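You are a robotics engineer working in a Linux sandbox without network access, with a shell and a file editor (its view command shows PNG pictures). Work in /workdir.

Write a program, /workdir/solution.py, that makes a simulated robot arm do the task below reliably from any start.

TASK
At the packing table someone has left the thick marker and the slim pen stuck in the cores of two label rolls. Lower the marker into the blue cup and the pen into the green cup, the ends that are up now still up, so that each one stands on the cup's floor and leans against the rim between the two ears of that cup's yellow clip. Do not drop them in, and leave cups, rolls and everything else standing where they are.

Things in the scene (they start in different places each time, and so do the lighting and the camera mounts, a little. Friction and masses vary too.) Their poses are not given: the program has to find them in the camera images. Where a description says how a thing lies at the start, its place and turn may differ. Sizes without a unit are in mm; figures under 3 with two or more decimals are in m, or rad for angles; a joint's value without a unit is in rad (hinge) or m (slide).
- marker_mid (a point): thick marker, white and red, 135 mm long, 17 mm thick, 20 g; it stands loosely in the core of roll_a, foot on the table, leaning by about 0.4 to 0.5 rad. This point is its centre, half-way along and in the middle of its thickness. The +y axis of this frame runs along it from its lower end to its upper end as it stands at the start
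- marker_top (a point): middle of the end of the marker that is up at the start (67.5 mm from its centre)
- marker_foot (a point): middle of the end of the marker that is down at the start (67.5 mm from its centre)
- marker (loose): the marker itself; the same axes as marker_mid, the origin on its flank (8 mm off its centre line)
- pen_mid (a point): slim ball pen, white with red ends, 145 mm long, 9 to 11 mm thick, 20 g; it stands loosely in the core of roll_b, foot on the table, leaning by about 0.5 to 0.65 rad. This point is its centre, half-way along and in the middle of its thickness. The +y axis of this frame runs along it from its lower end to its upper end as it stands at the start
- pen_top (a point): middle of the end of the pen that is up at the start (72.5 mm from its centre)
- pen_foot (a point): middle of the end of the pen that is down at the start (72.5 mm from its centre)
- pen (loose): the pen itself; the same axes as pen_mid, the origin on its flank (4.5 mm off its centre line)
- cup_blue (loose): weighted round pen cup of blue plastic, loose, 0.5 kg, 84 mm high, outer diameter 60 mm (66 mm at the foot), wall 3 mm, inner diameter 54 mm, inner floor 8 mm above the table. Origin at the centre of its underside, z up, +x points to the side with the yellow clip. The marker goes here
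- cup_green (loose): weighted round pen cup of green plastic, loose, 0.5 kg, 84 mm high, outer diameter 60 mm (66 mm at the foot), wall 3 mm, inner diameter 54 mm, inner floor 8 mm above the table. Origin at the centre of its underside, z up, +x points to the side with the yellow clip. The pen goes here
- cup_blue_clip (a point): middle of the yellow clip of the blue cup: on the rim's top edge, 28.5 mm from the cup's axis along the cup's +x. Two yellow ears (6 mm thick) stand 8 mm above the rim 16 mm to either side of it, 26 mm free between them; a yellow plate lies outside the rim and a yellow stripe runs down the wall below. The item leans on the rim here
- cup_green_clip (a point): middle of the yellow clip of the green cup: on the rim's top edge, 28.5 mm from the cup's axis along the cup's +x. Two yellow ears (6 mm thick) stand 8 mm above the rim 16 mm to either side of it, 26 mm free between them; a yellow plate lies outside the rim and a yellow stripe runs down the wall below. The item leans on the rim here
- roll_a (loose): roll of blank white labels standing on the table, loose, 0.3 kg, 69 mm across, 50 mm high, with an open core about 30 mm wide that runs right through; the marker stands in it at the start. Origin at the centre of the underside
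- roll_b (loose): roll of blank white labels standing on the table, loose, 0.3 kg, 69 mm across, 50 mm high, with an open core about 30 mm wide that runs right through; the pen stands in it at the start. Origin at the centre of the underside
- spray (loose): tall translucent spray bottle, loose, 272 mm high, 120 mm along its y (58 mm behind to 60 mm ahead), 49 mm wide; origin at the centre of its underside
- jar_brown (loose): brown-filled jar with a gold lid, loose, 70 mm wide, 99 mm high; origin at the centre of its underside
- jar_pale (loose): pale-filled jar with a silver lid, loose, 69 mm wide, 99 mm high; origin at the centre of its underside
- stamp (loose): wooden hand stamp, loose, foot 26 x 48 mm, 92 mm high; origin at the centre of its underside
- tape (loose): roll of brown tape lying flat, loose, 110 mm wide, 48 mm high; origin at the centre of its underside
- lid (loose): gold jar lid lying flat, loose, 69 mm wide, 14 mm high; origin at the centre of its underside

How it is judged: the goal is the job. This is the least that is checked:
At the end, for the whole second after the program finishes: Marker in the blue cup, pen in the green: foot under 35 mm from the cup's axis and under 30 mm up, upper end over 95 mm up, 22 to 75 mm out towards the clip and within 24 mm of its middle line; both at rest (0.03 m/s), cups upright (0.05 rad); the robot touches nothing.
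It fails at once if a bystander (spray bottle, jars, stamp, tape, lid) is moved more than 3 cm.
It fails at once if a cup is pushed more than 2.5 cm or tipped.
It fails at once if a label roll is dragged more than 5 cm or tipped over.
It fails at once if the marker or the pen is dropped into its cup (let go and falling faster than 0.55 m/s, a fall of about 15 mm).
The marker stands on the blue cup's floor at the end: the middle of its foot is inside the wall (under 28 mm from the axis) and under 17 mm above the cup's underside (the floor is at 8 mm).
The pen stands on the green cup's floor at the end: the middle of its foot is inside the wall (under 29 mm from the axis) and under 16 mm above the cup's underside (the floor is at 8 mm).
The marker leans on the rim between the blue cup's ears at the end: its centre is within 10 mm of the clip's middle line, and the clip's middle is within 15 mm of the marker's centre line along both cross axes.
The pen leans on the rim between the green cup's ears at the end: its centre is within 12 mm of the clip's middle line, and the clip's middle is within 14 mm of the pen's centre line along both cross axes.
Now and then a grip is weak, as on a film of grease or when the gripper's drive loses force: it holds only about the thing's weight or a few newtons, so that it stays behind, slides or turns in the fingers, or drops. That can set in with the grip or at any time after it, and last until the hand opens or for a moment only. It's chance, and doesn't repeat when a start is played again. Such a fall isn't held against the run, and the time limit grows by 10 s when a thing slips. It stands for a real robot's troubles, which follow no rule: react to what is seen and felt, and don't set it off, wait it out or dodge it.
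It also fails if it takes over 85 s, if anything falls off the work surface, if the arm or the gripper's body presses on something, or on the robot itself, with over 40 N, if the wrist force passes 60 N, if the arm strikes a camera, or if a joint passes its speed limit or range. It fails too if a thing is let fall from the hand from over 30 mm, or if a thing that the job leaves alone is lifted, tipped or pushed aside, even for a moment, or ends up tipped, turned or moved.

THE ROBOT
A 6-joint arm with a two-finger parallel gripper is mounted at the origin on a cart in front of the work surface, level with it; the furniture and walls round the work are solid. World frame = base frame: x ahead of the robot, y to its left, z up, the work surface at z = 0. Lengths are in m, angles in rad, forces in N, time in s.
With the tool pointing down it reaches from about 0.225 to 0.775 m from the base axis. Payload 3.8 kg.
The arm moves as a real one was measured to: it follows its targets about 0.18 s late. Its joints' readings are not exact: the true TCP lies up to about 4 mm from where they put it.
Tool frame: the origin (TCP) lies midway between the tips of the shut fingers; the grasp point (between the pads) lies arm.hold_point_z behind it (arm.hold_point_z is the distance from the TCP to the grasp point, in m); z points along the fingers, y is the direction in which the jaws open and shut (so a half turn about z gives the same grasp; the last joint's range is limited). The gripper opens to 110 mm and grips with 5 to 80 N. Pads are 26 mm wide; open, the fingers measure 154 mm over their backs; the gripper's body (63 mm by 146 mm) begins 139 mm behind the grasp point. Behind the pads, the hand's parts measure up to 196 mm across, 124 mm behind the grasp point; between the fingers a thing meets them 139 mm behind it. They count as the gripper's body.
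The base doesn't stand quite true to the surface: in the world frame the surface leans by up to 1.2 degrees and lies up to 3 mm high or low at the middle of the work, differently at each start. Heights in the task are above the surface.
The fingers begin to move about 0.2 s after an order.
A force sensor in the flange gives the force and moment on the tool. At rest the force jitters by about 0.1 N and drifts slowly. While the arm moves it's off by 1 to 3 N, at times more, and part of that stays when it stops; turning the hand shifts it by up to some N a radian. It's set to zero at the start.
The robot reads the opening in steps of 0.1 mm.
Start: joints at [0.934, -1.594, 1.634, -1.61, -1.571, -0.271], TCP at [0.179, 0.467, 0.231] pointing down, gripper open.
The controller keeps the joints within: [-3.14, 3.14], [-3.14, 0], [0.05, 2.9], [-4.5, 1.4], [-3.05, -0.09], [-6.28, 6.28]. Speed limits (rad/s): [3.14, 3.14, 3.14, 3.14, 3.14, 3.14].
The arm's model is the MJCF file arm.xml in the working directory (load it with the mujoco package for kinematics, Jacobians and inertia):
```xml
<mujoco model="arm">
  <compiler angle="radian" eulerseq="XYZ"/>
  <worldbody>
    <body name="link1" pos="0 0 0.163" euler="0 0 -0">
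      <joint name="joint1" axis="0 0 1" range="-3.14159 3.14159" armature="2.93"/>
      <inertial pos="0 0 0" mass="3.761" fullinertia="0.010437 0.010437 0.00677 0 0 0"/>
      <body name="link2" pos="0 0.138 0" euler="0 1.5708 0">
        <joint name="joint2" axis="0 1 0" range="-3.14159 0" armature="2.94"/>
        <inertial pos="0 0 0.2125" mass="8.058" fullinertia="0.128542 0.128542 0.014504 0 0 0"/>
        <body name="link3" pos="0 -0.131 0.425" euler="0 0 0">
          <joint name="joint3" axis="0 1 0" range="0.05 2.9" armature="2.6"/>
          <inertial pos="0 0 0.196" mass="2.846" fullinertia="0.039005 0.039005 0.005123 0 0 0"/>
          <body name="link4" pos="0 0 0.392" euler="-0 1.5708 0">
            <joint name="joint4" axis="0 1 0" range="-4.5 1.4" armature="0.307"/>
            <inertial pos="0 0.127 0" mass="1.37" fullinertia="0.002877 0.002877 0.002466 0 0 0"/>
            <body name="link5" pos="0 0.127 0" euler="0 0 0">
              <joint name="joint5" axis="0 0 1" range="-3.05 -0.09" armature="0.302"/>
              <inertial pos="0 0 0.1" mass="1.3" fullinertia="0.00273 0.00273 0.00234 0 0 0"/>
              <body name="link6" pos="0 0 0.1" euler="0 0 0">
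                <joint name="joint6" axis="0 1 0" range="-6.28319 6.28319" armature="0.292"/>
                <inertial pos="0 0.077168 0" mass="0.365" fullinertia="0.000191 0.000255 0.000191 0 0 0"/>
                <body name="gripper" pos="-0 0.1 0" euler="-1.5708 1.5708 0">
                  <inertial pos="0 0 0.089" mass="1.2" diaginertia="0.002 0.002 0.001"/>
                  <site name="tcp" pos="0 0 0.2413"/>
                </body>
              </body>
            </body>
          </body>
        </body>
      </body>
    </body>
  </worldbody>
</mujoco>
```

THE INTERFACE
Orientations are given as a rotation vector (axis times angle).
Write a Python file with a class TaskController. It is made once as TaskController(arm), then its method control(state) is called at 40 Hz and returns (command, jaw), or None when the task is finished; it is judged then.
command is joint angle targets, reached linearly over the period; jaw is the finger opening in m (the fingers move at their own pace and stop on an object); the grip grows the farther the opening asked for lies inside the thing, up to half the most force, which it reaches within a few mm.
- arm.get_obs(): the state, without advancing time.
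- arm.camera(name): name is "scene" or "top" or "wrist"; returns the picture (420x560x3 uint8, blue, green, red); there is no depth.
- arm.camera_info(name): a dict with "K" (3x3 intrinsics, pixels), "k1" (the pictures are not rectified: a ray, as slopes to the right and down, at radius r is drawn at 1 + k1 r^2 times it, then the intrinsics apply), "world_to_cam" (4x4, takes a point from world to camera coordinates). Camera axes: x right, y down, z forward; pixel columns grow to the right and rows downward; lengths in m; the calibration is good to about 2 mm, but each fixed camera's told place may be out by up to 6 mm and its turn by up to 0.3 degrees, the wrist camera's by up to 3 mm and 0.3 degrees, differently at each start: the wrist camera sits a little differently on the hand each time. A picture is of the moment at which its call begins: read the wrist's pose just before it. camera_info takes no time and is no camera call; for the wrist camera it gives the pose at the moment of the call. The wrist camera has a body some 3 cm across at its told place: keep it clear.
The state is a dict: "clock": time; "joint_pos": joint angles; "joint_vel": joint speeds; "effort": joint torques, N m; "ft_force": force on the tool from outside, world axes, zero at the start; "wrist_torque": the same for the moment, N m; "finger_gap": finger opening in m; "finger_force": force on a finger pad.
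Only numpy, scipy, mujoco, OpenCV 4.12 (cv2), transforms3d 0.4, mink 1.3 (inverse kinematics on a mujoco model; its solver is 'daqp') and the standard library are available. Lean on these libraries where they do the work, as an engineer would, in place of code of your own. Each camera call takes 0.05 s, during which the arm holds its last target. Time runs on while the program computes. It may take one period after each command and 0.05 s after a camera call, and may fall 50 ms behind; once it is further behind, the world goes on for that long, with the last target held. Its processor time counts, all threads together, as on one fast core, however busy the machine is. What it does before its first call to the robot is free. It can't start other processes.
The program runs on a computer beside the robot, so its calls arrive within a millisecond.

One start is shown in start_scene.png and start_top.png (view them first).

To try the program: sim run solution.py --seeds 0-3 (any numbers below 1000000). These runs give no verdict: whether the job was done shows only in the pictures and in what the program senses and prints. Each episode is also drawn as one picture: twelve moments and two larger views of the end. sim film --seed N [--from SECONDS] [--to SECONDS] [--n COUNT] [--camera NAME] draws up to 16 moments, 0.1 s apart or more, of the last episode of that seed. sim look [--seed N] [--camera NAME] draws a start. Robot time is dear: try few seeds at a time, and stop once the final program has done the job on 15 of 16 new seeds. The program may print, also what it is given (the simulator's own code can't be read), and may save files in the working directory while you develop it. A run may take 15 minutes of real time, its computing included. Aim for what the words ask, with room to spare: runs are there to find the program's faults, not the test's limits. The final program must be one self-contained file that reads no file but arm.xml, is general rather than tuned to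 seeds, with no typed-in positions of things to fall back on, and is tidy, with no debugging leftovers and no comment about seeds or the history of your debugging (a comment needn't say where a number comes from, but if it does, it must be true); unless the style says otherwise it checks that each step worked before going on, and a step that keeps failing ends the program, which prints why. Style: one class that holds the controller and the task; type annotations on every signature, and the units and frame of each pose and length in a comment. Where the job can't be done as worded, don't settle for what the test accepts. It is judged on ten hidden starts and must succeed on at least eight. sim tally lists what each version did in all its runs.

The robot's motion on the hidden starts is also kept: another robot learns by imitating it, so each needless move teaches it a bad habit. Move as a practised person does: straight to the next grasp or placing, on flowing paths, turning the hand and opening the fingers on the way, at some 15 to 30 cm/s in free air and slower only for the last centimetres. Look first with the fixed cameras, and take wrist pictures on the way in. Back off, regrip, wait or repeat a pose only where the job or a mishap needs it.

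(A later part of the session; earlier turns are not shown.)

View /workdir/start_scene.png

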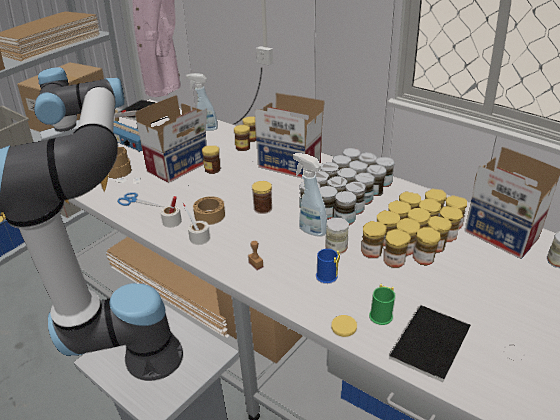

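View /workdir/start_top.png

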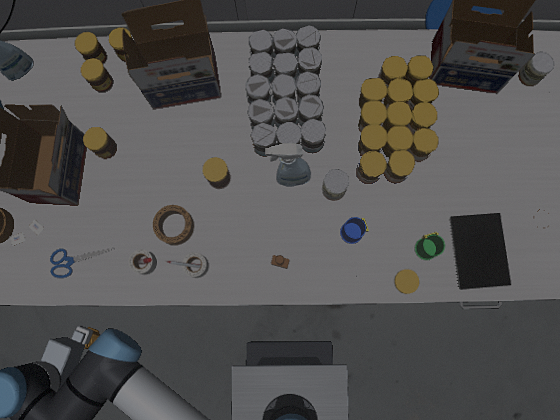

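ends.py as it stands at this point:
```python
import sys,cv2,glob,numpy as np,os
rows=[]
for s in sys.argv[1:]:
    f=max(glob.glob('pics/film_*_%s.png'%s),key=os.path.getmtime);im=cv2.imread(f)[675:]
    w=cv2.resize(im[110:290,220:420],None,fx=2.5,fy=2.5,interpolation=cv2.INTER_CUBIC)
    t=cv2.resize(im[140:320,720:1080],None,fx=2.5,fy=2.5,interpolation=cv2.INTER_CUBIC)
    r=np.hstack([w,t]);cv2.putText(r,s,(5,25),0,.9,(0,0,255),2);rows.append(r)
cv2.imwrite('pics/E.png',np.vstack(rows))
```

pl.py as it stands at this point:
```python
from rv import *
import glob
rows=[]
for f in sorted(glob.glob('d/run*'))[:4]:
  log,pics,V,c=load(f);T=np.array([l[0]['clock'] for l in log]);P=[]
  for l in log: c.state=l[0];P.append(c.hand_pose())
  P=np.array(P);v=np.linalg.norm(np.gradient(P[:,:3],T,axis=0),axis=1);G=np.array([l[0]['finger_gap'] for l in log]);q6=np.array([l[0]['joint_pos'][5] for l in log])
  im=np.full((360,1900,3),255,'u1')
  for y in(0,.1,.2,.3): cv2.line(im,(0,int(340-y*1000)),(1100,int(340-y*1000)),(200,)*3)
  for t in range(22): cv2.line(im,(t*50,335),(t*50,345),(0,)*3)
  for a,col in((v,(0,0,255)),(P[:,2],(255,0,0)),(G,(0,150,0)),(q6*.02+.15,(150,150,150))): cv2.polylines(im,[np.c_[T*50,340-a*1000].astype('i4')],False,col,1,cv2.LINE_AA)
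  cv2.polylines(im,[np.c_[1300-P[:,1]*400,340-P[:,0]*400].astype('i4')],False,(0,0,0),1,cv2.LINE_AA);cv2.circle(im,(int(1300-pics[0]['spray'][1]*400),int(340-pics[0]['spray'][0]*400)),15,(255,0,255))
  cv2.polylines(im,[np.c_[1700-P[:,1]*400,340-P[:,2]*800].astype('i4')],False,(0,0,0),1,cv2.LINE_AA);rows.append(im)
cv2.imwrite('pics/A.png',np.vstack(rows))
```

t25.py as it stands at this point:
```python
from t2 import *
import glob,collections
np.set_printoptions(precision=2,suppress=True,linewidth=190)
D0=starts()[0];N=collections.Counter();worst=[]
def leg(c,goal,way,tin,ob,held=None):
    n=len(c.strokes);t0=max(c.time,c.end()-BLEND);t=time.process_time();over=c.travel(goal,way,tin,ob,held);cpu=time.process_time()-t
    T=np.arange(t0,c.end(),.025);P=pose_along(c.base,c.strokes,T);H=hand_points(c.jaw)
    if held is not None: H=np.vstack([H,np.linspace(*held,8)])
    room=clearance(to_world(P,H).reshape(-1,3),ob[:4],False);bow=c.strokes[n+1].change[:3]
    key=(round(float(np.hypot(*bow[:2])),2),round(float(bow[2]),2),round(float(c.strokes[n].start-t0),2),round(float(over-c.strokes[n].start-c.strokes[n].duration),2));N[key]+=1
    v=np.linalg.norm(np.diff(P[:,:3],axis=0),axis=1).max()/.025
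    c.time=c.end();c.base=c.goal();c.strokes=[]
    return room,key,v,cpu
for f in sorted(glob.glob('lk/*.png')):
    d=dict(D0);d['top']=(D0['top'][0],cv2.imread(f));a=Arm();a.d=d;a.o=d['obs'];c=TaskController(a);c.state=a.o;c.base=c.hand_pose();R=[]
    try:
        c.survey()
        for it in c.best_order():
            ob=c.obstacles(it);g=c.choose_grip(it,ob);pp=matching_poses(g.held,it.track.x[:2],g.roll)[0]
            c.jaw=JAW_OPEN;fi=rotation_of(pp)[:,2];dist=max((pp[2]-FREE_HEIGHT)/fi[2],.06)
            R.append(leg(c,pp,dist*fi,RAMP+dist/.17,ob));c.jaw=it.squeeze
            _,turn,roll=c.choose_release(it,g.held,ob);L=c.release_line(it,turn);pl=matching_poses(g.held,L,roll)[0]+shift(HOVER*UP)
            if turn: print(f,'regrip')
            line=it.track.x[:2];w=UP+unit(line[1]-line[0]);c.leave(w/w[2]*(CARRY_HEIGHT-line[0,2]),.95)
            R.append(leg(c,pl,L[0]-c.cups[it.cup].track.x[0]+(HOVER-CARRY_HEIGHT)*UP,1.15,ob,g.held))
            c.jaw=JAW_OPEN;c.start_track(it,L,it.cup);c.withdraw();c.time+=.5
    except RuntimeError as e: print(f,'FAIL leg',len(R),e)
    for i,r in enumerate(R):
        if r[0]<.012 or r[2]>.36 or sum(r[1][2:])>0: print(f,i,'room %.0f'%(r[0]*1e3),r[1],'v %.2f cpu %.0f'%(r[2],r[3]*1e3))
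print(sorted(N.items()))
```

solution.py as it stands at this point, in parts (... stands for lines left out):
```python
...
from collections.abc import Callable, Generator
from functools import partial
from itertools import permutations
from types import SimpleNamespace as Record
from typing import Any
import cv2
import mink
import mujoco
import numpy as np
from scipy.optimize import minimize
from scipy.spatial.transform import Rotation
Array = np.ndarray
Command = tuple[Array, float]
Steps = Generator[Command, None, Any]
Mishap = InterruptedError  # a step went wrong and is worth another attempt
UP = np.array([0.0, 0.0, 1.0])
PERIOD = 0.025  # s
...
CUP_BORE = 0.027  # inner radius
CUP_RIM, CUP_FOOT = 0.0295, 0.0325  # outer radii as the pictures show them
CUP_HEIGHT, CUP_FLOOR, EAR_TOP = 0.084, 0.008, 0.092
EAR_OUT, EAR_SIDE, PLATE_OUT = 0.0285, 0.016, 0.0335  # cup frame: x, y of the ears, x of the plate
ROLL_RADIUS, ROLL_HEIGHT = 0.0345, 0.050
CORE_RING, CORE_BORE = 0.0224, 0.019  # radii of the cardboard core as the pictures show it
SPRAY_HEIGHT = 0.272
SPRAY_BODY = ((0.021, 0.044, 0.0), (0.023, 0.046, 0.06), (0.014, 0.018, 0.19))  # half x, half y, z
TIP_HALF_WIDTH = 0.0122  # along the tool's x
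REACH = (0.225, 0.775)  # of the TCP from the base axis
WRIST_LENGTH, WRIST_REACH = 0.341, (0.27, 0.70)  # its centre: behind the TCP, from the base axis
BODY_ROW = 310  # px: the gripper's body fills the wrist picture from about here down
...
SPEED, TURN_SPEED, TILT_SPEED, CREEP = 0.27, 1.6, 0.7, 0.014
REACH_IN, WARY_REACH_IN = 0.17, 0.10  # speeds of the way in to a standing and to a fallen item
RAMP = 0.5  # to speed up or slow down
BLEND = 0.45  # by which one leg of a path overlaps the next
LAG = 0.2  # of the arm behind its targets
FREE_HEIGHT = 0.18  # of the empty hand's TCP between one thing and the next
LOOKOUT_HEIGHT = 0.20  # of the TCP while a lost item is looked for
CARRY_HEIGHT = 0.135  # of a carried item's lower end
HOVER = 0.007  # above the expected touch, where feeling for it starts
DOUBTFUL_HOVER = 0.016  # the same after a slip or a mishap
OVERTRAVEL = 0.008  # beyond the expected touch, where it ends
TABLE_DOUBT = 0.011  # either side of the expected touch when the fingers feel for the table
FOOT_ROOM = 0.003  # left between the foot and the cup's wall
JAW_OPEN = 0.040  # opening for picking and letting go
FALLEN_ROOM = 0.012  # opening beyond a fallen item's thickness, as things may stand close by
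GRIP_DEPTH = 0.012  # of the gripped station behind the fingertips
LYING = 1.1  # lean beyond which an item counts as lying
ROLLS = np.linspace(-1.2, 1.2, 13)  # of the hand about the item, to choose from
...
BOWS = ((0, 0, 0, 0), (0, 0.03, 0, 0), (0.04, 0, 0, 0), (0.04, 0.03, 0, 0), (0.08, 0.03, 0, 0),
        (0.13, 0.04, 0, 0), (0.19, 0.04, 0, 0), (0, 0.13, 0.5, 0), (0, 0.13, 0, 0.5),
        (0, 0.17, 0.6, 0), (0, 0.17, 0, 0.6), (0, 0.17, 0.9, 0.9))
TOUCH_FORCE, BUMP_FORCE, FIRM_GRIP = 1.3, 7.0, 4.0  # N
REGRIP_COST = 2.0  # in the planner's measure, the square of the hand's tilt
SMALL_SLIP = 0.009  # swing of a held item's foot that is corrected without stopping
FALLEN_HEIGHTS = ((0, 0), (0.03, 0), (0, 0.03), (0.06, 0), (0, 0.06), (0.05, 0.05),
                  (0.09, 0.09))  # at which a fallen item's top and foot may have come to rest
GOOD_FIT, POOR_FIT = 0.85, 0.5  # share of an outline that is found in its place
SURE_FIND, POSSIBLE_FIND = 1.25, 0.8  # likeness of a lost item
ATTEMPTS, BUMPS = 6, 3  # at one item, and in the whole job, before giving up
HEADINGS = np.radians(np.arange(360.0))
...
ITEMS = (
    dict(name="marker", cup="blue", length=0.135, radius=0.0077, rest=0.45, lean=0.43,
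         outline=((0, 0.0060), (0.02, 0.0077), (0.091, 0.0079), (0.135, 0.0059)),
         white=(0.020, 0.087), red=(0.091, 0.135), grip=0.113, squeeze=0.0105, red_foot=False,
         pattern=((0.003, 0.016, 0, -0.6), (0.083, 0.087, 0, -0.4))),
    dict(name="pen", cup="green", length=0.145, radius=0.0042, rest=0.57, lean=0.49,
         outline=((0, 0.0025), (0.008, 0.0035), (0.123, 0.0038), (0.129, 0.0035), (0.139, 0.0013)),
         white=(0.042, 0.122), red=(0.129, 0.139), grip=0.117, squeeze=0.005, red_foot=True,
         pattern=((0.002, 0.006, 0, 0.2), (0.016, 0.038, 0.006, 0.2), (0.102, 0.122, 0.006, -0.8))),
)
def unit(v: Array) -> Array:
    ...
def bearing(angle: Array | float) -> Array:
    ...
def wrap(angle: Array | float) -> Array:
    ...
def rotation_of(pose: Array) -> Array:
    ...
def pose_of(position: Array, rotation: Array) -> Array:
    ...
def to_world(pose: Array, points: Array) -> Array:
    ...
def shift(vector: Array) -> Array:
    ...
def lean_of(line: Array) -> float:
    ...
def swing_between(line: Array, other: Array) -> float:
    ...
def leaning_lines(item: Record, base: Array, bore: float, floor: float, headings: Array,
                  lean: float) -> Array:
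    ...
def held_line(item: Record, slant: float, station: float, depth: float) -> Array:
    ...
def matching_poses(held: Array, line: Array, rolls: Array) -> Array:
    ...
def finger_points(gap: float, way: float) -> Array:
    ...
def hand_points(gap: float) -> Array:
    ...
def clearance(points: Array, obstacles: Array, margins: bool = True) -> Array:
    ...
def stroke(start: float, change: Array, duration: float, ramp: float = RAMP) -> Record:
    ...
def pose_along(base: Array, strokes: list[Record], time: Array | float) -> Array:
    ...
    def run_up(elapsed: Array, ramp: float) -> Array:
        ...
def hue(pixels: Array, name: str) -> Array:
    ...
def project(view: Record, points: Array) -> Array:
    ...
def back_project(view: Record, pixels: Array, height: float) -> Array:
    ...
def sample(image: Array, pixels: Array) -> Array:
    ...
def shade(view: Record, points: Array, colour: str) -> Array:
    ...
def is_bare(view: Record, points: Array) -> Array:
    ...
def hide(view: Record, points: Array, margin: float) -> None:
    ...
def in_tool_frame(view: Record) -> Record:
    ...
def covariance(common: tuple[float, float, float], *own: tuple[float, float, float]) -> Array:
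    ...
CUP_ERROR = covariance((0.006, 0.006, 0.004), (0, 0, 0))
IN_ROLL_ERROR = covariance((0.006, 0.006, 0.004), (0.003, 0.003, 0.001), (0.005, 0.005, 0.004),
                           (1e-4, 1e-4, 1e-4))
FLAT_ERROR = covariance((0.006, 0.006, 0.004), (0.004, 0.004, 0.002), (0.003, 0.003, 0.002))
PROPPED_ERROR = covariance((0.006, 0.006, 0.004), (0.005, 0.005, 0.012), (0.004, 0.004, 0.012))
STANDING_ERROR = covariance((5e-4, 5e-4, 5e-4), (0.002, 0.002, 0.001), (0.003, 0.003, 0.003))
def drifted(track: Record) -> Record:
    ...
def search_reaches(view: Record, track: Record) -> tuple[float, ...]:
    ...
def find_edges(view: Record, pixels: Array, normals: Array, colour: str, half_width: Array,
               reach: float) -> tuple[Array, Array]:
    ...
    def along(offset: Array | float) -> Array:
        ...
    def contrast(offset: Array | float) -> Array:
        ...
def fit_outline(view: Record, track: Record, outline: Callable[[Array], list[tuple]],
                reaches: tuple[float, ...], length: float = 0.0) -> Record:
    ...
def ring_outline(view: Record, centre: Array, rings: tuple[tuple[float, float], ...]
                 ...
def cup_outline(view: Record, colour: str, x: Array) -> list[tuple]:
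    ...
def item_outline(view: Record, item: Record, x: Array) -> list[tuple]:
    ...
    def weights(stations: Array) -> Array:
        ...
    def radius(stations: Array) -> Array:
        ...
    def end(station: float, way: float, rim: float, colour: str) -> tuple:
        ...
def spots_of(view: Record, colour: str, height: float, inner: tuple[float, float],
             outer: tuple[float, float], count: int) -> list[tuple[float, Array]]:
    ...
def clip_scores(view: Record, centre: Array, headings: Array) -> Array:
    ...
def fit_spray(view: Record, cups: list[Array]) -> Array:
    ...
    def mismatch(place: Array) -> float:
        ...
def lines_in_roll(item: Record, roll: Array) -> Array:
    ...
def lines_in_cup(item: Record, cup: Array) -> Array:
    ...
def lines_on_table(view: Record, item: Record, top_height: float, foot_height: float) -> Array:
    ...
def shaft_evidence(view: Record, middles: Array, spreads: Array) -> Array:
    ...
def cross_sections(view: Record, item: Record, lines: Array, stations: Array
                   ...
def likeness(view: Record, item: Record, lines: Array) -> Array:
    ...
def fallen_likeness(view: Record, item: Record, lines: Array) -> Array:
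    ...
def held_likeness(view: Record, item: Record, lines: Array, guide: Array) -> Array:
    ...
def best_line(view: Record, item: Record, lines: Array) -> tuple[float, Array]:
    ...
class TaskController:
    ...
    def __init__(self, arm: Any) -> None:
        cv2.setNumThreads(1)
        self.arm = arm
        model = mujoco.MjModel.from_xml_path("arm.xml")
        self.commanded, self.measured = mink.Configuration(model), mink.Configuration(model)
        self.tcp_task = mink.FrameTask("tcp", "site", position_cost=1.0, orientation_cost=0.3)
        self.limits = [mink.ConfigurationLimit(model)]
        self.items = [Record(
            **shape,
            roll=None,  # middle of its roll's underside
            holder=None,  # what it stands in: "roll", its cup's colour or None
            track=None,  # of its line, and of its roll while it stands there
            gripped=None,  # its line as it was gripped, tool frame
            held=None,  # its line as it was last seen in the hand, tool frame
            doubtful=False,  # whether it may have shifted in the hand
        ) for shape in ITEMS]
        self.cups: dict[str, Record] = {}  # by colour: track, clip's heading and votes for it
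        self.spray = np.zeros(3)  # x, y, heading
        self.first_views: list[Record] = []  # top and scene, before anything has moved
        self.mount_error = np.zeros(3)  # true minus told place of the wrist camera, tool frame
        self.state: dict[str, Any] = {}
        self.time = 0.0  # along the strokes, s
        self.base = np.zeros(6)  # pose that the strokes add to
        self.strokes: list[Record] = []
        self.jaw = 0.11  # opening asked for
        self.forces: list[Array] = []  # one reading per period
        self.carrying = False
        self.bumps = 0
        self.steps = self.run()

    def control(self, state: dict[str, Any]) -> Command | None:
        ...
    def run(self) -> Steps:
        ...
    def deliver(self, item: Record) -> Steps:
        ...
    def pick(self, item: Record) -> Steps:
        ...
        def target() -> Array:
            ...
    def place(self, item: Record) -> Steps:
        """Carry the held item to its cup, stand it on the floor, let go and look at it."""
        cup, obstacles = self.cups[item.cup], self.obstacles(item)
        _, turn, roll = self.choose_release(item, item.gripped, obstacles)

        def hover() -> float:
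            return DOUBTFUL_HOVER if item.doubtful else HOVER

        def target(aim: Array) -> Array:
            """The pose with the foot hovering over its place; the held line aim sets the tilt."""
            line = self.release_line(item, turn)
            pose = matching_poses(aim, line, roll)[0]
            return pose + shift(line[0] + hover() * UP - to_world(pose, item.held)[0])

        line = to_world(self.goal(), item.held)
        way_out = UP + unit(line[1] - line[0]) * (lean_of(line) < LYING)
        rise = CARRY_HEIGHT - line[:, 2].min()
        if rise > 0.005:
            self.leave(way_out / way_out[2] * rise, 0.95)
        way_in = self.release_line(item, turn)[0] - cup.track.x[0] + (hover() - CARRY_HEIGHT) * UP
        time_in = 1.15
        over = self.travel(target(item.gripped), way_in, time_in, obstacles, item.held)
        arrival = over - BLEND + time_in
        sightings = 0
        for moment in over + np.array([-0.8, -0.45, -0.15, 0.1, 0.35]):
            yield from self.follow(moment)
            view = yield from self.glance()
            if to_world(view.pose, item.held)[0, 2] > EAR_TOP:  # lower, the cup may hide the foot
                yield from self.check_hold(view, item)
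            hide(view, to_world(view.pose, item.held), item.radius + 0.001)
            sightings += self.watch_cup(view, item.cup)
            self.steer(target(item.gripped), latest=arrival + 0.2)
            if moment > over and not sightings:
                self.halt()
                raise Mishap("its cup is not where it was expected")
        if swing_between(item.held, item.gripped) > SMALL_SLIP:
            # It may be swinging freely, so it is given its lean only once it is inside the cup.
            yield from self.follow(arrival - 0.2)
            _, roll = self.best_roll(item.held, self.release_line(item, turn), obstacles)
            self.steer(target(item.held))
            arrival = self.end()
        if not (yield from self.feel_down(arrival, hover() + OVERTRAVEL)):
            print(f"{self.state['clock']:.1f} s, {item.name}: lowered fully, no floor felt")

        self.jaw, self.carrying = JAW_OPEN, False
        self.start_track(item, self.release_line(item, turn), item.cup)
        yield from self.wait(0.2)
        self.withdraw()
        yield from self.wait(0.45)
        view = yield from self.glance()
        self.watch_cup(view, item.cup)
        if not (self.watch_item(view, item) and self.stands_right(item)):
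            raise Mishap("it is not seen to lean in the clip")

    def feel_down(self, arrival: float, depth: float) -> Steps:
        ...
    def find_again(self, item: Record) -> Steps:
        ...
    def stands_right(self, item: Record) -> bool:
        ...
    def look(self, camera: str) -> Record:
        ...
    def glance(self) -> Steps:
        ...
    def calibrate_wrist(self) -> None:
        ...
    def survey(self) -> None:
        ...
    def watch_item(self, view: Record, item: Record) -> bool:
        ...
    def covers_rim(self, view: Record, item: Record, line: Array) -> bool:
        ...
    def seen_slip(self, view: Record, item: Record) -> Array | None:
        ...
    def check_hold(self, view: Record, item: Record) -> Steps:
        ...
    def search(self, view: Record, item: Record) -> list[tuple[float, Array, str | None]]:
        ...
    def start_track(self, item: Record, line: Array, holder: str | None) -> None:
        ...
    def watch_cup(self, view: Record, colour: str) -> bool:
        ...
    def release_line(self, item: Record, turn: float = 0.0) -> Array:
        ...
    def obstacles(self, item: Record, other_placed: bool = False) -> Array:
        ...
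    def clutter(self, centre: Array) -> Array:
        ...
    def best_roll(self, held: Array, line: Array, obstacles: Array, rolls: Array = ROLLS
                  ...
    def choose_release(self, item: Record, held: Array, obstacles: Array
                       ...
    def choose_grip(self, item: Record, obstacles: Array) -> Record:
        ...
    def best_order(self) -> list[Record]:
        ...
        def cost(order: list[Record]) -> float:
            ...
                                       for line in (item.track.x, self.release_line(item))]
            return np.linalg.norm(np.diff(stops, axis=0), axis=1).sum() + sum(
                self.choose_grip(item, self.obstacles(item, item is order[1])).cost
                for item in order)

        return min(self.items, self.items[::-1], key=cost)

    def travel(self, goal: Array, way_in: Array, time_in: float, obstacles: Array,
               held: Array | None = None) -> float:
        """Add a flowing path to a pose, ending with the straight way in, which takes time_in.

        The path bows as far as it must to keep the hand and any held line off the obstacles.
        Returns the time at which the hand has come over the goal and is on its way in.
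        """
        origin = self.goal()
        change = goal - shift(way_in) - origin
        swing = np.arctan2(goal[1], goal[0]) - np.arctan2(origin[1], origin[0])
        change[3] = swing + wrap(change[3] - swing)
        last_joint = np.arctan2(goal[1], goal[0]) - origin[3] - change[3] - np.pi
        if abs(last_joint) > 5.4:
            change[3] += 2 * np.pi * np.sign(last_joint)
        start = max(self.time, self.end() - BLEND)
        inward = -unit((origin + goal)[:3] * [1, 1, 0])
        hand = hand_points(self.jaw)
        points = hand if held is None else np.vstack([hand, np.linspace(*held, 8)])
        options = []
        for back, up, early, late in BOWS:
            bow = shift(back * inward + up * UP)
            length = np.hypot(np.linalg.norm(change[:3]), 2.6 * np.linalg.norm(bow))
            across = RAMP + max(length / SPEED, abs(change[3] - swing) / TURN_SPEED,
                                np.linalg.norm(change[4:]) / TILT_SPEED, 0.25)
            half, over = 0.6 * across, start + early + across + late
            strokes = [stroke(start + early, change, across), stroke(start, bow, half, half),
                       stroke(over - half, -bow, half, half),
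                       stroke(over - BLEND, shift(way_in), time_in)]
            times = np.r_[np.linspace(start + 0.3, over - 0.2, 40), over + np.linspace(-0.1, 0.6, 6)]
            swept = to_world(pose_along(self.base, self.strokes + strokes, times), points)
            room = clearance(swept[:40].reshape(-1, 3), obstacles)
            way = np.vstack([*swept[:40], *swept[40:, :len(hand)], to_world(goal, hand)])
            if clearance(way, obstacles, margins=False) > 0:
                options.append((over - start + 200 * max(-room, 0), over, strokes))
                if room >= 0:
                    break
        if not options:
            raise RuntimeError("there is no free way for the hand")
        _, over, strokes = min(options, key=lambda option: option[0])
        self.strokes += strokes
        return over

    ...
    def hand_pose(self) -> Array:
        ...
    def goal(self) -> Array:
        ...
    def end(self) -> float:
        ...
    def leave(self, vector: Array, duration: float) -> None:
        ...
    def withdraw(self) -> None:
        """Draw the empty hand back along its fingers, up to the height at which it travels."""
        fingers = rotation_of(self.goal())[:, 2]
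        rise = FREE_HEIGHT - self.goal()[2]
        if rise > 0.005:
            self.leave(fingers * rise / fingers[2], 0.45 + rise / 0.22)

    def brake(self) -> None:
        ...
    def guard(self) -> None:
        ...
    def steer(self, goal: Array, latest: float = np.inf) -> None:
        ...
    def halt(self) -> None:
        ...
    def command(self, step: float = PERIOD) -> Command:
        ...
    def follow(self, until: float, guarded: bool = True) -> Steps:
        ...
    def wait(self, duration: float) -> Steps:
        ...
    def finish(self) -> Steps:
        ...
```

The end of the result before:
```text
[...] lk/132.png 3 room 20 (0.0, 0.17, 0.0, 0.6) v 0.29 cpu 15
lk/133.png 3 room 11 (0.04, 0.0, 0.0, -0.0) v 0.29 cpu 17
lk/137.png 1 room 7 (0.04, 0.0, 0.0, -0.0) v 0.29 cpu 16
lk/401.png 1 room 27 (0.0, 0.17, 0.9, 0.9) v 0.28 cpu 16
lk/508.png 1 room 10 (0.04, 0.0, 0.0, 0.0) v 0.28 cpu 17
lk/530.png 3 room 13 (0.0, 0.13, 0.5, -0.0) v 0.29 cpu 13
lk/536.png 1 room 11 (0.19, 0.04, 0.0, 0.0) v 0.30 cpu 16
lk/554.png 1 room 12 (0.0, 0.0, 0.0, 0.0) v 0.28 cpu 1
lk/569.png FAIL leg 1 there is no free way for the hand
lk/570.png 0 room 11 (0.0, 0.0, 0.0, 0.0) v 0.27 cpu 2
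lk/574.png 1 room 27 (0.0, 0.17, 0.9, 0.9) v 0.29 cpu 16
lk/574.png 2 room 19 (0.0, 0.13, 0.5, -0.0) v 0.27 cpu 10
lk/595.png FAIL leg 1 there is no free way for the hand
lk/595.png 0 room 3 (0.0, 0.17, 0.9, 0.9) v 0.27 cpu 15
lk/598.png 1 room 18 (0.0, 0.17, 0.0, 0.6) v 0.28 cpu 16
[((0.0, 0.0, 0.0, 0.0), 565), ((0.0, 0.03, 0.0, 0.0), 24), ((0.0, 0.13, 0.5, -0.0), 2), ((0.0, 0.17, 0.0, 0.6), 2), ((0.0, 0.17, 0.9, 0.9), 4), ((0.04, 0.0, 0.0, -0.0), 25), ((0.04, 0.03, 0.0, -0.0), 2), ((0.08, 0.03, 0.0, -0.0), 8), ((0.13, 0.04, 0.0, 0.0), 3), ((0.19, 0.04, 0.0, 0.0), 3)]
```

```bash
cd /workdir && sed -e "s#glob.glob('lk/\*.png')#['lk/%s.png'%x for x in sys.argv[1:]]#" -e 's/^import glob,/import sys,glob,/' -e "s#^    n=len(c.strokes);t0#    H=hand_points(c.jaw);print(' leg from',c.goal(),'to',goal,'spray',c.spray,'end room',clearance(to_world(np.linspace(goal,goal-shift(way),4),H),ob[:4],False)*1e3,clearance(to_world(goal,H),ob,False)*1e3)\n&#" -e "s#^    v=np.linalg#    cl=clearance(to_world(P,H),ob[:4],False);i=cl.argmin();print('   min at',T[i]-t0,T[i]-over,H[clearance(to_world(P[i],H)[:,None],ob[:4],False).argmin()]*1e3,cl.min()*1e3)\n&#" t25.py > t26.py; python t26.py 101 137 569 595; python -c "
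import cv2,numpy as np
cv2.imwrite('pics/A.png',np.vstack([np.hstack([cv2.resize(cv2.imread('lk/%s.png'%s)[120:310,130:450],None,fx=2,fy=2) for s in r]) for r in ((101,137),(569,595))]))"
```

View /workdir/pics/A.png

```text
 leg from [ 0.18  0.47  0.23 -1.94 -0.    0.  ] to [ 0.42 -0.17  0.09 -2.15 -0.01  0.01] spray [ 0.69 -0.02  0.1 ] end room [177.61 177.39 177.18 176.96] 43.50421
   min at 2.95 -0.06825776698401853 [ -85.  -30. -240.] 177.17195
 leg from [ 0.4  -0.19  0.23 -2.15 -0.01  0.01] to [ 0.49 -0.35  0.11 -2.62  0.   -0.  ] spray [ 0.69 -0.02  0.1 ] end room [230.62 236.17 241.75 247.35] 18.214315
   min at 0.0 -1.1722227897505286 [ -85.  -30. -240.] 189.55705
 leg from [ 0.49 -0.35  0.18 -2.62  0.   -0.  ] to [ 0.62  0.04  0.09 -0.37 -0.05 -0.14] spray [ 0.69 -0.02  0.1 ] end room [25.2  29.65 34.12 38.6 ] 25.195957
   min at 2.5750000000000366 0.5655806307075952 [ 12.2 -20.    0. ] 25.196896
 leg from [ 0.65  0.03  0.22 -0.37 -0.05 -0.14] to [0.52 0.37 0.11 2.43 0.13 0.15] spray [ 0.69 -0.02  0.1 ] end room [229.07 235.45 241.87 248.33] 15.224941
   min at 0.1750000000000025 -1.8374284054403418 [ 17.82   0.   -33.59] -3.961865
lk/101.png 3 room -4 (0.04, 0.0, 0.0, -0.0) v 0.29 cpu 16
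 leg from [ 0.18  0.47  0.23 -1.94 -0.    0.  ] to [ 0.52 -0.24  0.09  3.14  0.    0.04] spray [0.71 0.03 0.13] end room [189.09 188.54 187.98 187.43] 44.317585
   min at 2.7750000000000004 -0.6398151440934554 [ -85.   40. -240.] 149.86948
 leg from [ 0.49 -0.24  0.23 -3.14  0.    0.04] to [ 0.65  0.09  0.11 -0.33  0.25 -0.21] spray [0.71 0.03 0.13] end room [14.81 13.38  8.84  4.76] 14.810447
   min at 1.7750000000000252 -0.11455331004711589 [12.2  -6.25  0.  ] 7.235281
 leg from [ 0.64  0.07  0.18 -0.33  0.25 -0.21] to [ 0.51 -0.34  0.09  2.83 -0.02 -0.05] spray [0.71 0.03 0.13] end room [283.28 283.61 283.96 284.31] 39.042507
   min at 0.0 -2.093188848114778 [ 12.2 -20.    0. ] 24.919561
 leg from [ 0.48 -0.33  0.22 -3.46 -0.02 -0.05] to [ 0.5   0.22  0.11 -2.36  0.   -0.  ] spray [0.71 0.03 0.13] end room [150.25 150.54 151.13 152.  ] 17.409466
   min at 1.9500000000000277 -0.5371885758795951 [ -33.  -75. -143.] 125.516075
lk/137.png 1 room 7 (0.04, 0.0, 0.0, -0.0) v 0.29 cpu 16
 leg from [ 0.18  0.47  0.23 -1.94 -0.    0.  ] to [0.58 0.24 0.09 2.04 0.13 0.07] spray [ 0.58 -0.05 -0.12] end room [109.57 105.94 102.38 103.49] 37.948856
   min at 2.225 -0.03607477069594767 [ -85.  -30. -240.] 102.152214
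 leg from [ 0.57  0.28  0.22 -4.24  0.13  0.07] to [ 0.52 -0.1   0.11  0.15 -0.15 -0.26] spray [ 0.58 -0.05 -0.12] end room [13.21  6.45 -0.08 -6.13] 13.210576
lk/569.png FAIL leg 1 there is no free way for the hand
 leg from [ 0.18  0.47  0.23 -1.94 -0.    0.  ] to [ 0.65 -0.03  0.09  1.22  0.22  0.15] spray [0.65 0.05 0.15] end room [ 2.6   5.68 10.28 15.83] 2.602203
   min at 6.0 0.6024355313713805 [ 12.2 -20.    0. ] 2.6021917
 leg from [ 0.68  0.    0.22 -5.07  0.22  0.15] to [ 0.61  0.33  0.11 -0.24 -0.05 -0.19] spray [0.65 0.05 0.15] end room [140.24 136.43 132.86 129.54] 15.224941
lk/595.png FAIL leg 1 there is no free way for the hand
lk/595.png 0 room 3 (0.0, 0.17, 0.9, 0.9) v 0.27 cpu 15
[((0.0, 0.0, 0.0, 0.0), 7), ((0.0, 0.17, 0.9, 0.9), 1), ((0.04, 0.0, 0.0, -0.0), 2)]
```

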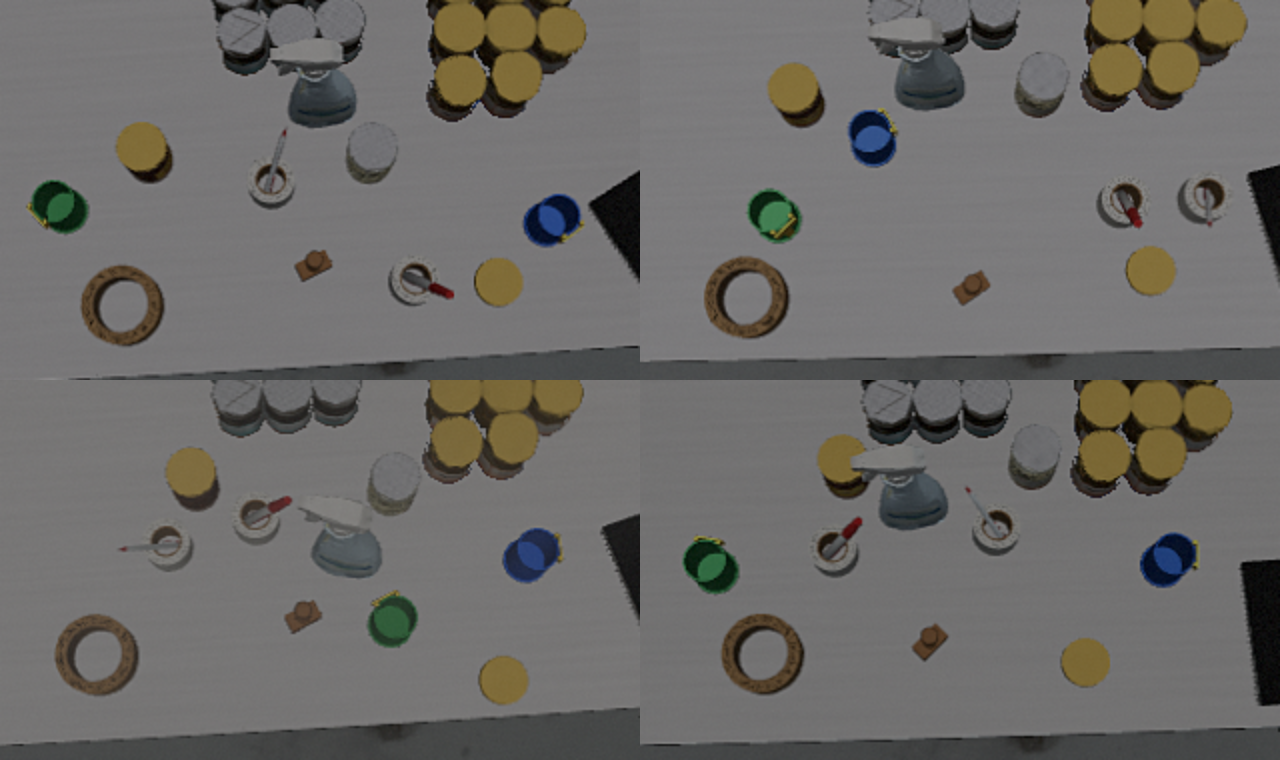

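```bash
cd /workdir && cat > e.py <<'EOF'
exec(open('ed.py').read())
rep("""        if rise > 0.005:
            self.leave(way_out / way_out[2] * rise, 0.95)
        way_in = self.release_line(item, turn)[0] - cup.track.x[0] + (hover() - CARRY_HEIGHT) * UP
""","""        if rise > 0.005:
            self.leave(self.ascent(self.goal(), way_out / way_out[2] * rise, item, obstacles), 0.95)
        to_mouth = cup.track.x[0] + (CARRY_HEIGHT - hover()) * UP - self.release_line(item, turn)[0]
        way_in = -self.ascent(target(item.gripped), to_mouth, item, obstacles)
""")
rep("""    def travel(""","""    def ascent(self, pose: Array, vector: Array, item: Record, obstacles: Array) -> Array:
        \"\"\"A slanting move up from a pose with the held item, made steeper where room is short.\"\"\"
        points = to_world(pose + shift(vector), np.vstack([hand_points(self.jaw), item.held[1]]))
        return vector if clearance(points, obstacles) >= 0 else vector * [0.3, 0.3, 1]

    def travel(""")
rep("""            times = np.r_[np.linspace(start + 0.3, over - 0.2, 40), over + np.linspace(-0.1, 0.6, 6)]
            swept = to_world(pose_along(self.base, self.strokes + strokes, times), points)
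            room = clearance(swept[:40].reshape(-1, 3), obstacles)
            way = np.vstack([*swept[:40], *swept[40:, :len(hand)], to_world(goal, hand)])
            if clearance(way, obstacles, margins=False) > 0:
""","""            path = partial(pose_along, self.base, self.strokes + strokes)
            swept = np.vstack(to_world(path(np.linspace(start + 0.3, over - 0.2, 40)), points))
            descent = to_world(path(over + np.linspace(-0.1, time_in - BLEND, 7)), hand)
            room = clearance(swept, obstacles)
            if clearance(np.vstack([swept, *descent]), obstacles, margins=False) > 0:
""")
save()
s=open('t25.py').read()
s=s.replace("c.leave(w/w[2]*(CARRY_HEIGHT-line[0,2]),.95)","it.held=g.held;w=w/w[2]*(CARRY_HEIGHT-line[0,2]);w2=c.ascent(c.goal(),w,it,ob);c.leave(w2,.95);N[('steep',)*0+(9,9,9,9)]+=int(w2[0]!=w[0])")
s=s.replace("L[0]-c.cups[it.cup].track.x[0]+(HOVER-CARRY_HEIGHT)*UP","-c.ascent(pl,-L[0]+c.cups[it.cup].track.x[0]-(HOVER-CARRY_HEIGHT)*UP,it,ob)")
open('t25.py','w').write(s)
EOF
python e.py; awk 'length>100{print FILENAME":"FNR": "length}' solution.py; python t25.py
```

```text
lk/132.png 1 room 29 (0.0, 0.17, 0.9, 0.9) v 0.28 cpu 18
lk/132.png 3 room 20 (0.0, 0.17, 0.0, 0.6) v 0.29 cpu 17
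lk/401.png 1 room 27 (0.0, 0.17, 0.9, 0.9) v 0.28 cpu 18
lk/530.png 3 room 13 (0.0, 0.13, 0.5, -0.0) v 0.29 cpu 15
lk/536.png 1 room 11 (0.19, 0.04, 0.0, 0.0) v 0.30 cpu 18
lk/554.png 1 room 12 (0.0, 0.0, 0.0, 0.0) v 0.28 cpu 2
lk/569.png 1 room 8 (0.04, 0.0, 0.0, -0.0) v 0.29 cpu 18
lk/569.png 2 room 17 (0.0, 0.17, 0.9, 0.9) v 0.25 cpu 18
lk/569.png 3 room 18 (0.0, 0.17, 0.6, -0.0) v 0.28 cpu 15
lk/570.png 0 room 11 (0.0, 0.0, 0.0, 0.0) v 0.27 cpu 2
lk/574.png 1 room 27 (0.0, 0.17, 0.9, 0.9) v 0.29 cpu 18
lk/574.png 2 room 19 (0.0, 0.13, 0.5, -0.0) v 0.27 cpu 12
lk/595.png FAIL leg 1 there is no free way for the hand
lk/595.png 0 room 3 (0.0, 0.17, 0.9, 0.9) v 0.27 cpu 17
lk/598.png 1 room 18 (0.0, 0.17, 0.0, 0.6) v 0.28 cpu 17
[((0.0, 0.0, 0.0, 0.0), 572), ((0.0, 0.03, 0.0, 0.0), 25), ((0.0, 0.13, 0.5, -0.0), 2), ((0.0, 0.17, 0.0, 0.6), 2), ((0.0, 0.17, 0.6, -0.0), 1), ((0.0, 0.17, 0.9, 0.9), 5), ((0.04, 0.0, 0.0, 0.0), 20), ((0.04, 0.03, 0.0, -0.0), 2), ((0.08, 0.03, 0.0, -0.0), 8), ((0.13, 0.04, 0.0, 0.0), 2), ((0.19, 0.04, 0.0, 0.0), 2), ((9, 9, 9, 9), 7)]
```

```bash
cd /workdir && for s in 401 569 101; do sim run solution.py --seeds $s | grep -v "picture\|printed\|^1 run"; done; python ends.py 401 569 101; sim tally | tail -1; sim film --seed 401 --from 4.5 --to 11.5 --n 12 --camera scene | tee f1; cp $(awk '{print $NF}' f1) pics/A.png
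```

View /workdir/pics/E.png

View /workdir/pics/A.png

```text
seed 401: ran (18.27 s, 0.19 s of it while the program computed)
  peaks (forces smoothed over 0.04 s; joint_speed as a share of its limit): {'wrist_N': 4.63, 'joint_speed': 0.54}
    Done: both items stand in their cups and lean in the clips.
seed 569: ran (21.19 s, 0.22 s of it while the program computed)
  peaks (forces smoothed over 0.04 s; joint_speed as a share of its limit): {'wrist_N': 4.21, 'joint_speed': 0.42}
    Done: both items stand in their cups and lean in the clips.
seed 101: ran (17.66 s, 0.28 s of it while the program computed)
  peaks (forces smoothed over 0.04 s; joint_speed as a share of its limit): {'wrist_N': 5.58, 'joint_speed': 0.57}
    Done: both items stand in their cups and lean in the clips.
version 17, solution.py as it stands: 3 runs, on seeds 101,401,569; peak wrist force 6 N, highest fall 0 mm, largest shift of a thing to be left alone 0 mm
picture: /workdir/pics/part_27_401.png
```

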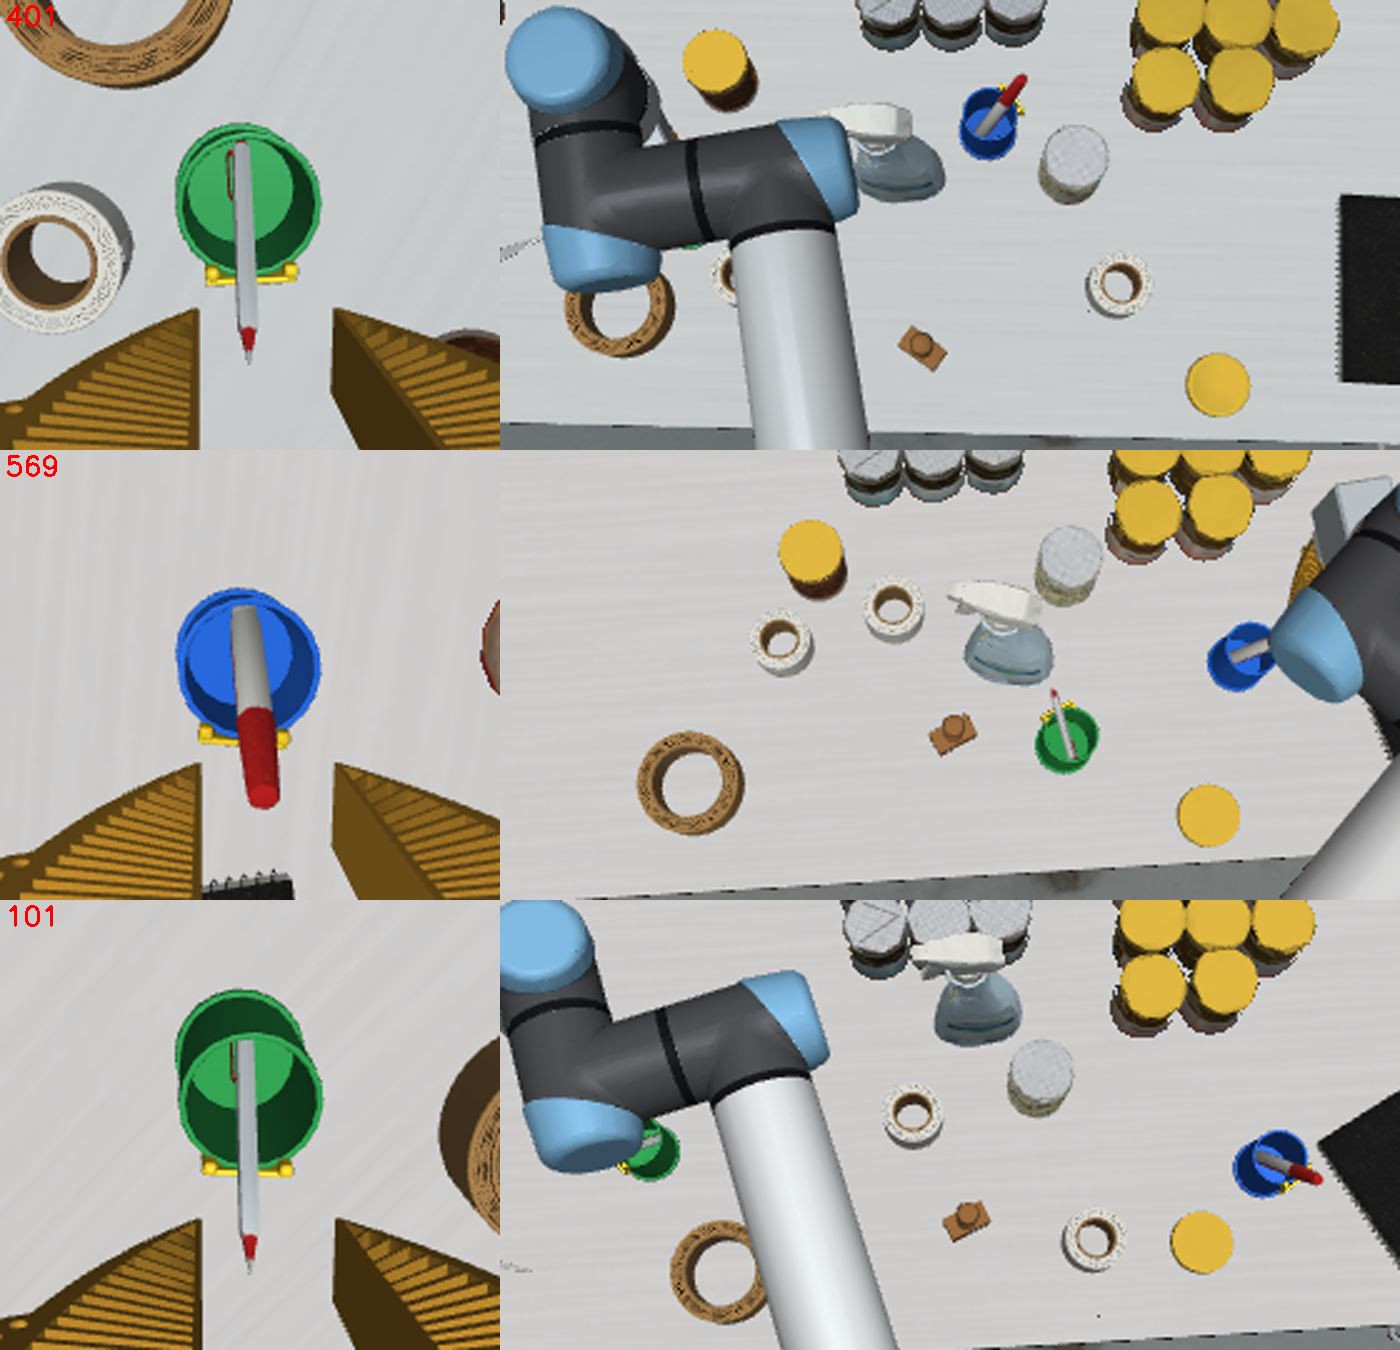

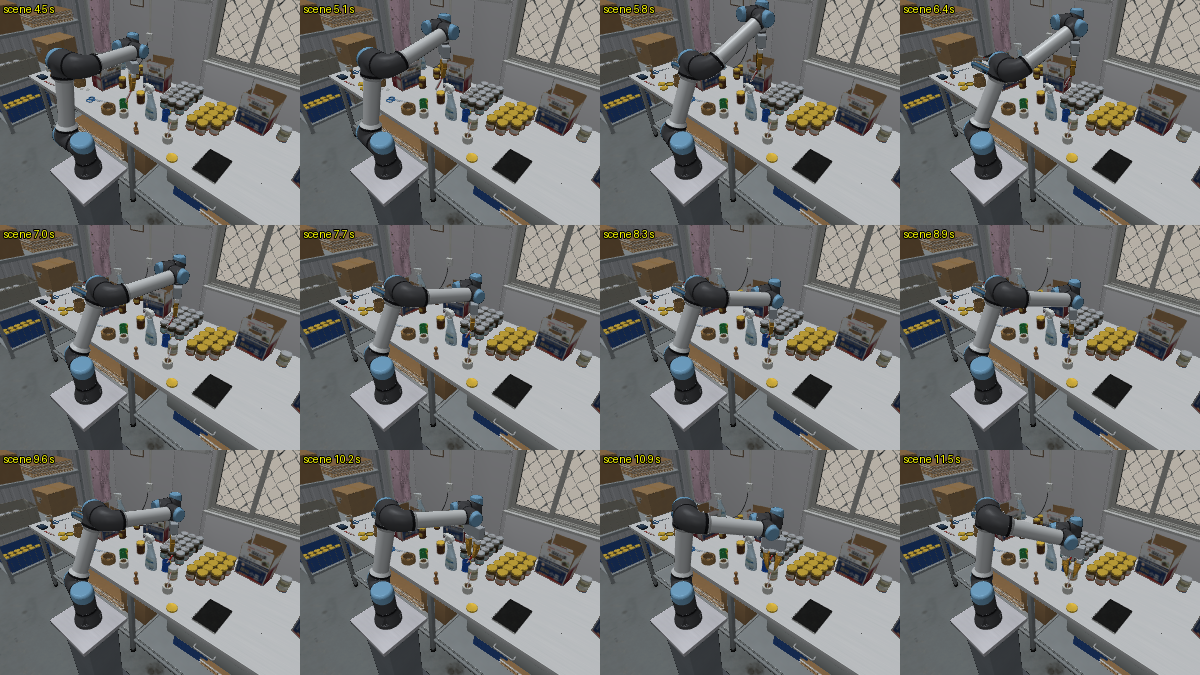

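```bash
cd /workdir && python - <<'EOF'
s=open('t25.py').read()
s=s.replace("    c.time=c.end();c.base=c.goal();c.strokes=[]\n","""    Q=[c.commanded.q];err=0
    while c.strokes:
        Q.append(c.command(.05)[0]);err=max(err,np.linalg.norm(c.commanded.get_transform_frame_to_world('tcp','site').translation()-pose_along(c.base,c.strokes,c.time)[:3]))
    Q=np.array(Q);sp=np.abs(np.diff(Q,axis=0)).max(0)/.05
    if sp.max()>2.4 or sp[:5].max()>1.5 or err>.002 or Q[:,2].min()<.5: print(f,key,'speeds',sp,'err %.0f'%(err*1e3),'elbow %.2f'%Q[:,2].min())
""").replace("c.base=c.hand_pose();R","c.base=c.hand_pose();c.commanded.update(np.array(a.o['joint_pos']));R").replace("c.withdraw();c.time+=.5","c.withdraw();[c.command(.05) for _ in range(10)]").replace("if r[0]<.012 or","if 0 and r[0]<.012 or").replace(" or sum(r[1][2:])>0","")
open('t27.py','w').write(s)
EOF
python t27.py
```

```text
lk/132.png (0.0, 0.17, 0.9, 0.9) speeds [0.25 0.74 1.81 1.08 0.03 1.06] err 1 elbow 0.05
lk/132.png (0.0, 0.17, 0.0, 0.6) speeds [0.37 0.46 0.85 0.74 0.02 0.32] err 0 elbow 0.23
lk/401.png (0.0, 0.17, 0.9, 0.9) speeds [0.24 0.65 1.47 0.92 0.   0.06] err 0 elbow 0.07
lk/569.png (0.0, 0.17, 0.9, 0.9) speeds [0.22 0.64 1.06 0.78 0.06 1.35] err 0 elbow 0.44
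lk/569.png (0.0, 0.17, 0.6, -0.0) speeds [0.28 0.24 0.87 0.71 0.04 0.45] err 0 elbow 0.33
lk/595.png FAIL leg 1 there is no free way for the hand
[((0.0, 0.0, 0.0, 0.0), 572), ((0.0, 0.03, 0.0, 0.0), 25), ((0.0, 0.13, 0.5, -0.0), 2), ((0.0, 0.17, 0.0, 0.6), 2), ((0.0, 0.17, 0.6, -0.0), 1), ((0.0, 0.17, 0.9, 0.9), 5), ((0.04, 0.0, 0.0, 0.0), 20), ((0.04, 0.03, 0.0, -0.0), 2), ((0.08, 0.03, 0.0, 0.0), 8), ((0.13, 0.04, 0.0, 0.0), 2), ((0.19, 0.04, 0.0, 0.0), 2), ((9, 9, 9, 9), 7)]
```

```bash
cd /workdir && cat > e.py <<'EOF'
exec(open('ed.py').read())
rep("""            bow = shift(back * inward + up * UP)
            length = np.hypot(np.linalg.norm(change[:3]), 2.6 * np.linalg.norm(bow))
""","""            lean_back = 0.2 * (up > 0.1) * np.cross(UP, inward)  # keeps a high wrist within reach
            bow = np.r_[back * inward + up * UP, 0, lean_back[:2]]
            length = np.hypot(np.linalg.norm(change[:3]), 2.6 * np.hypot(back, up))
""")
rep("mink.ConfigurationLimit(model)","mink.ConfigurationLimit(model, min_distance_from_limits=0.1)")
save()
EOF
python e.py; awk 'length>100{print FILENAME":"FNR": "length}' solution.py; sed -i 's/Q\[:,2\].min()<.5/Q[:,2].min()<.7/' t27.py; python t27.py; python t25.py; sed -n '/def travel/,/- moving/p' solution.py
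```

```text
lk/132.png (0.0, 0.17, 0.0, 0.6) speeds [0.37 0.51 0.79 0.74 0.1  0.33] err 0 elbow 0.62
lk/595.png FAIL leg 1 there is no free way for the hand
[((0.0, 0.0, 0.0, 0.0), 572), ((0.0, 0.03, 0.0, 0.0), 25), ((0.0, 0.13, 0.5, -0.0), 3), ((0.0, 0.17, 0.0, 0.6), 1), ((0.0, 0.17, 0.9, 0.9), 5), ((0.04, 0.0, 0.0, 0.0), 20), ((0.04, 0.03, 0.0, -0.0), 2), ((0.08, 0.03, 0.0, -0.0), 8), ((0.13, 0.04, 0.0, 0.0), 2), ((0.19, 0.04, 0.0, 0.0), 3), ((9, 9, 9, 9), 7)]
lk/132.png 1 room 22 (0.0, 0.17, 0.9, 0.9) v 0.28 cpu 20
lk/132.png 3 room 9 (0.0, 0.17, 0.0, 0.6) v 0.29 cpu 20
lk/401.png 1 room 23 (0.0, 0.17, 0.9, 0.9) v 0.28 cpu 19
lk/530.png 3 room 12 (0.0, 0.13, 0.5, -0.0) v 0.29 cpu 17
lk/536.png 1 room 11 (0.19, 0.04, 0.0, -0.0) v 0.30 cpu 20
lk/554.png 1 room 12 (0.0, 0.0, 0.0, 0.0) v 0.28 cpu 2
lk/569.png 1 room 8 (0.04, 0.0, 0.0, 0.0) v 0.29 cpu 19
lk/569.png 2 room 17 (0.0, 0.17, 0.9, 0.9) v 0.25 cpu 19
lk/569.png 3 room 23 (0.0, 0.13, 0.5, -0.0) v 0.27 cpu 13
lk/570.png 0 room 11 (0.0, 0.0, 0.0, 0.0) v 0.27 cpu 2
lk/574.png 1 room 21 (0.0, 0.17, 0.9, 0.9) v 0.29 cpu 19
lk/574.png 2 room 17 (0.0, 0.13, 0.5, -0.0) v 0.27 cpu 12
lk/595.png FAIL leg 1 there is no free way for the hand
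lk/595.png 0 room 3 (0.0, 0.17, 0.9, 0.9) v 0.27 cpu 18
lk/598.png 1 room 10 (0.19, 0.04, 0.0, 0.0) v 0.30 cpu 19
[((0.0, 0.0, 0.0, 0.0), 572), ((0.0, 0.03, 0.0, 0.0), 25), ((0.0, 0.13, 0.5, -0.0), 3), ((0.0, 0.17, 0.0, 0.6), 1), ((0.0, 0.17, 0.9, 0.9), 5), ((0.04, 0.0, 0.0, 0.0), 20), ((0.04, 0.03, 0.0, -0.0), 2), ((0.08, 0.03, 0.0, 0.0), 8), ((0.13, 0.04, 0.0, 0.0), 2), ((0.19, 0.04, 0.0, 0.0), 3), ((9, 9, 9, 9), 7)]
    def travel(self, goal: Array, way_in: Array, time_in: float, obstacles: Array,
               held: Array | None = None) -> float:
        """Add a flowing path to a pose, ending with the straight way in, which takes time_in.

        The path bows as far as it must to keep the hand and any held line off the obstacles.
        Returns the time at which the hand has come over the goal and is on its way in.
        """
        origin = self.goal()
        change = goal - shift(way_in) - origin
        swing = np.arctan2(goal[1], goal[0]) - np.arctan2(origin[1], origin[0])
        change[3] = swing + wrap(change[3] - swing)
        last_joint = np.arctan2(goal[1], goal[0]) - origin[3] - change[3] - np.pi
        if abs(last_joint) > 5.4:
            change[3] += 2 * np.pi * np.sign(last_joint)
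        start = max(self.time, self.end() - BLEND)
        inward = -unit((origin + goal)[:3] * [1, 1, 0])
        hand = hand_points(self.jaw)
        points = hand if held is None else np.vstack([hand, np.linspace(*held, 8)])
        options = []
        for back, up, early, late in BOWS:
            lean_back = 0.2 * (up > 0.1) * np.cross(UP, inward)  # keeps a high wrist within reach
            bow = np.r_[back * inward + up * UP, 0, lean_back[:2]]
            length = np.hypot(np.linalg.norm(change[:3]), 2.6 * np.hypot(back, up))
            across = RAMP + max(length / SPEED, abs(change[3] - swing) / TURN_SPEED,
                                np.linalg.norm(change[4:]) / TILT_SPEED, 0.25)
            half, over = 0.6 * across, start + early + across + late
            strokes = [stroke(start + early, change, across), stroke(start, bow, half, half),
                       stroke(over - half, -bow, half, half),
                       stroke(over - BLEND, shift(way_in), time_in)]
            path = partial(pose_along, self.base, self.strokes + strokes)
            swept = np.vstack(to_world(path(np.linspace(start + 0.3, over - 0.2, 40)), points))
            descent = to_world(path(over + np.linspace(-0.1, time_in - BLEND, 7)), hand)
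            room = clearance(swept, obstacles)
            if clearance(np.vstack([swept, *descent]), obstacles, margins=False) > 0:
                options.append((over - start + 200 * max(-room, 0), over, strokes))
                if room >= 0:
                    break
        if not options:
            raise RuntimeError("there is no free way for the hand")
        _, over, strokes = min(options, key=lambda option: option[0])
        self.strokes += strokes
        return over

    # ---------------------------------------------------------------- moving
```

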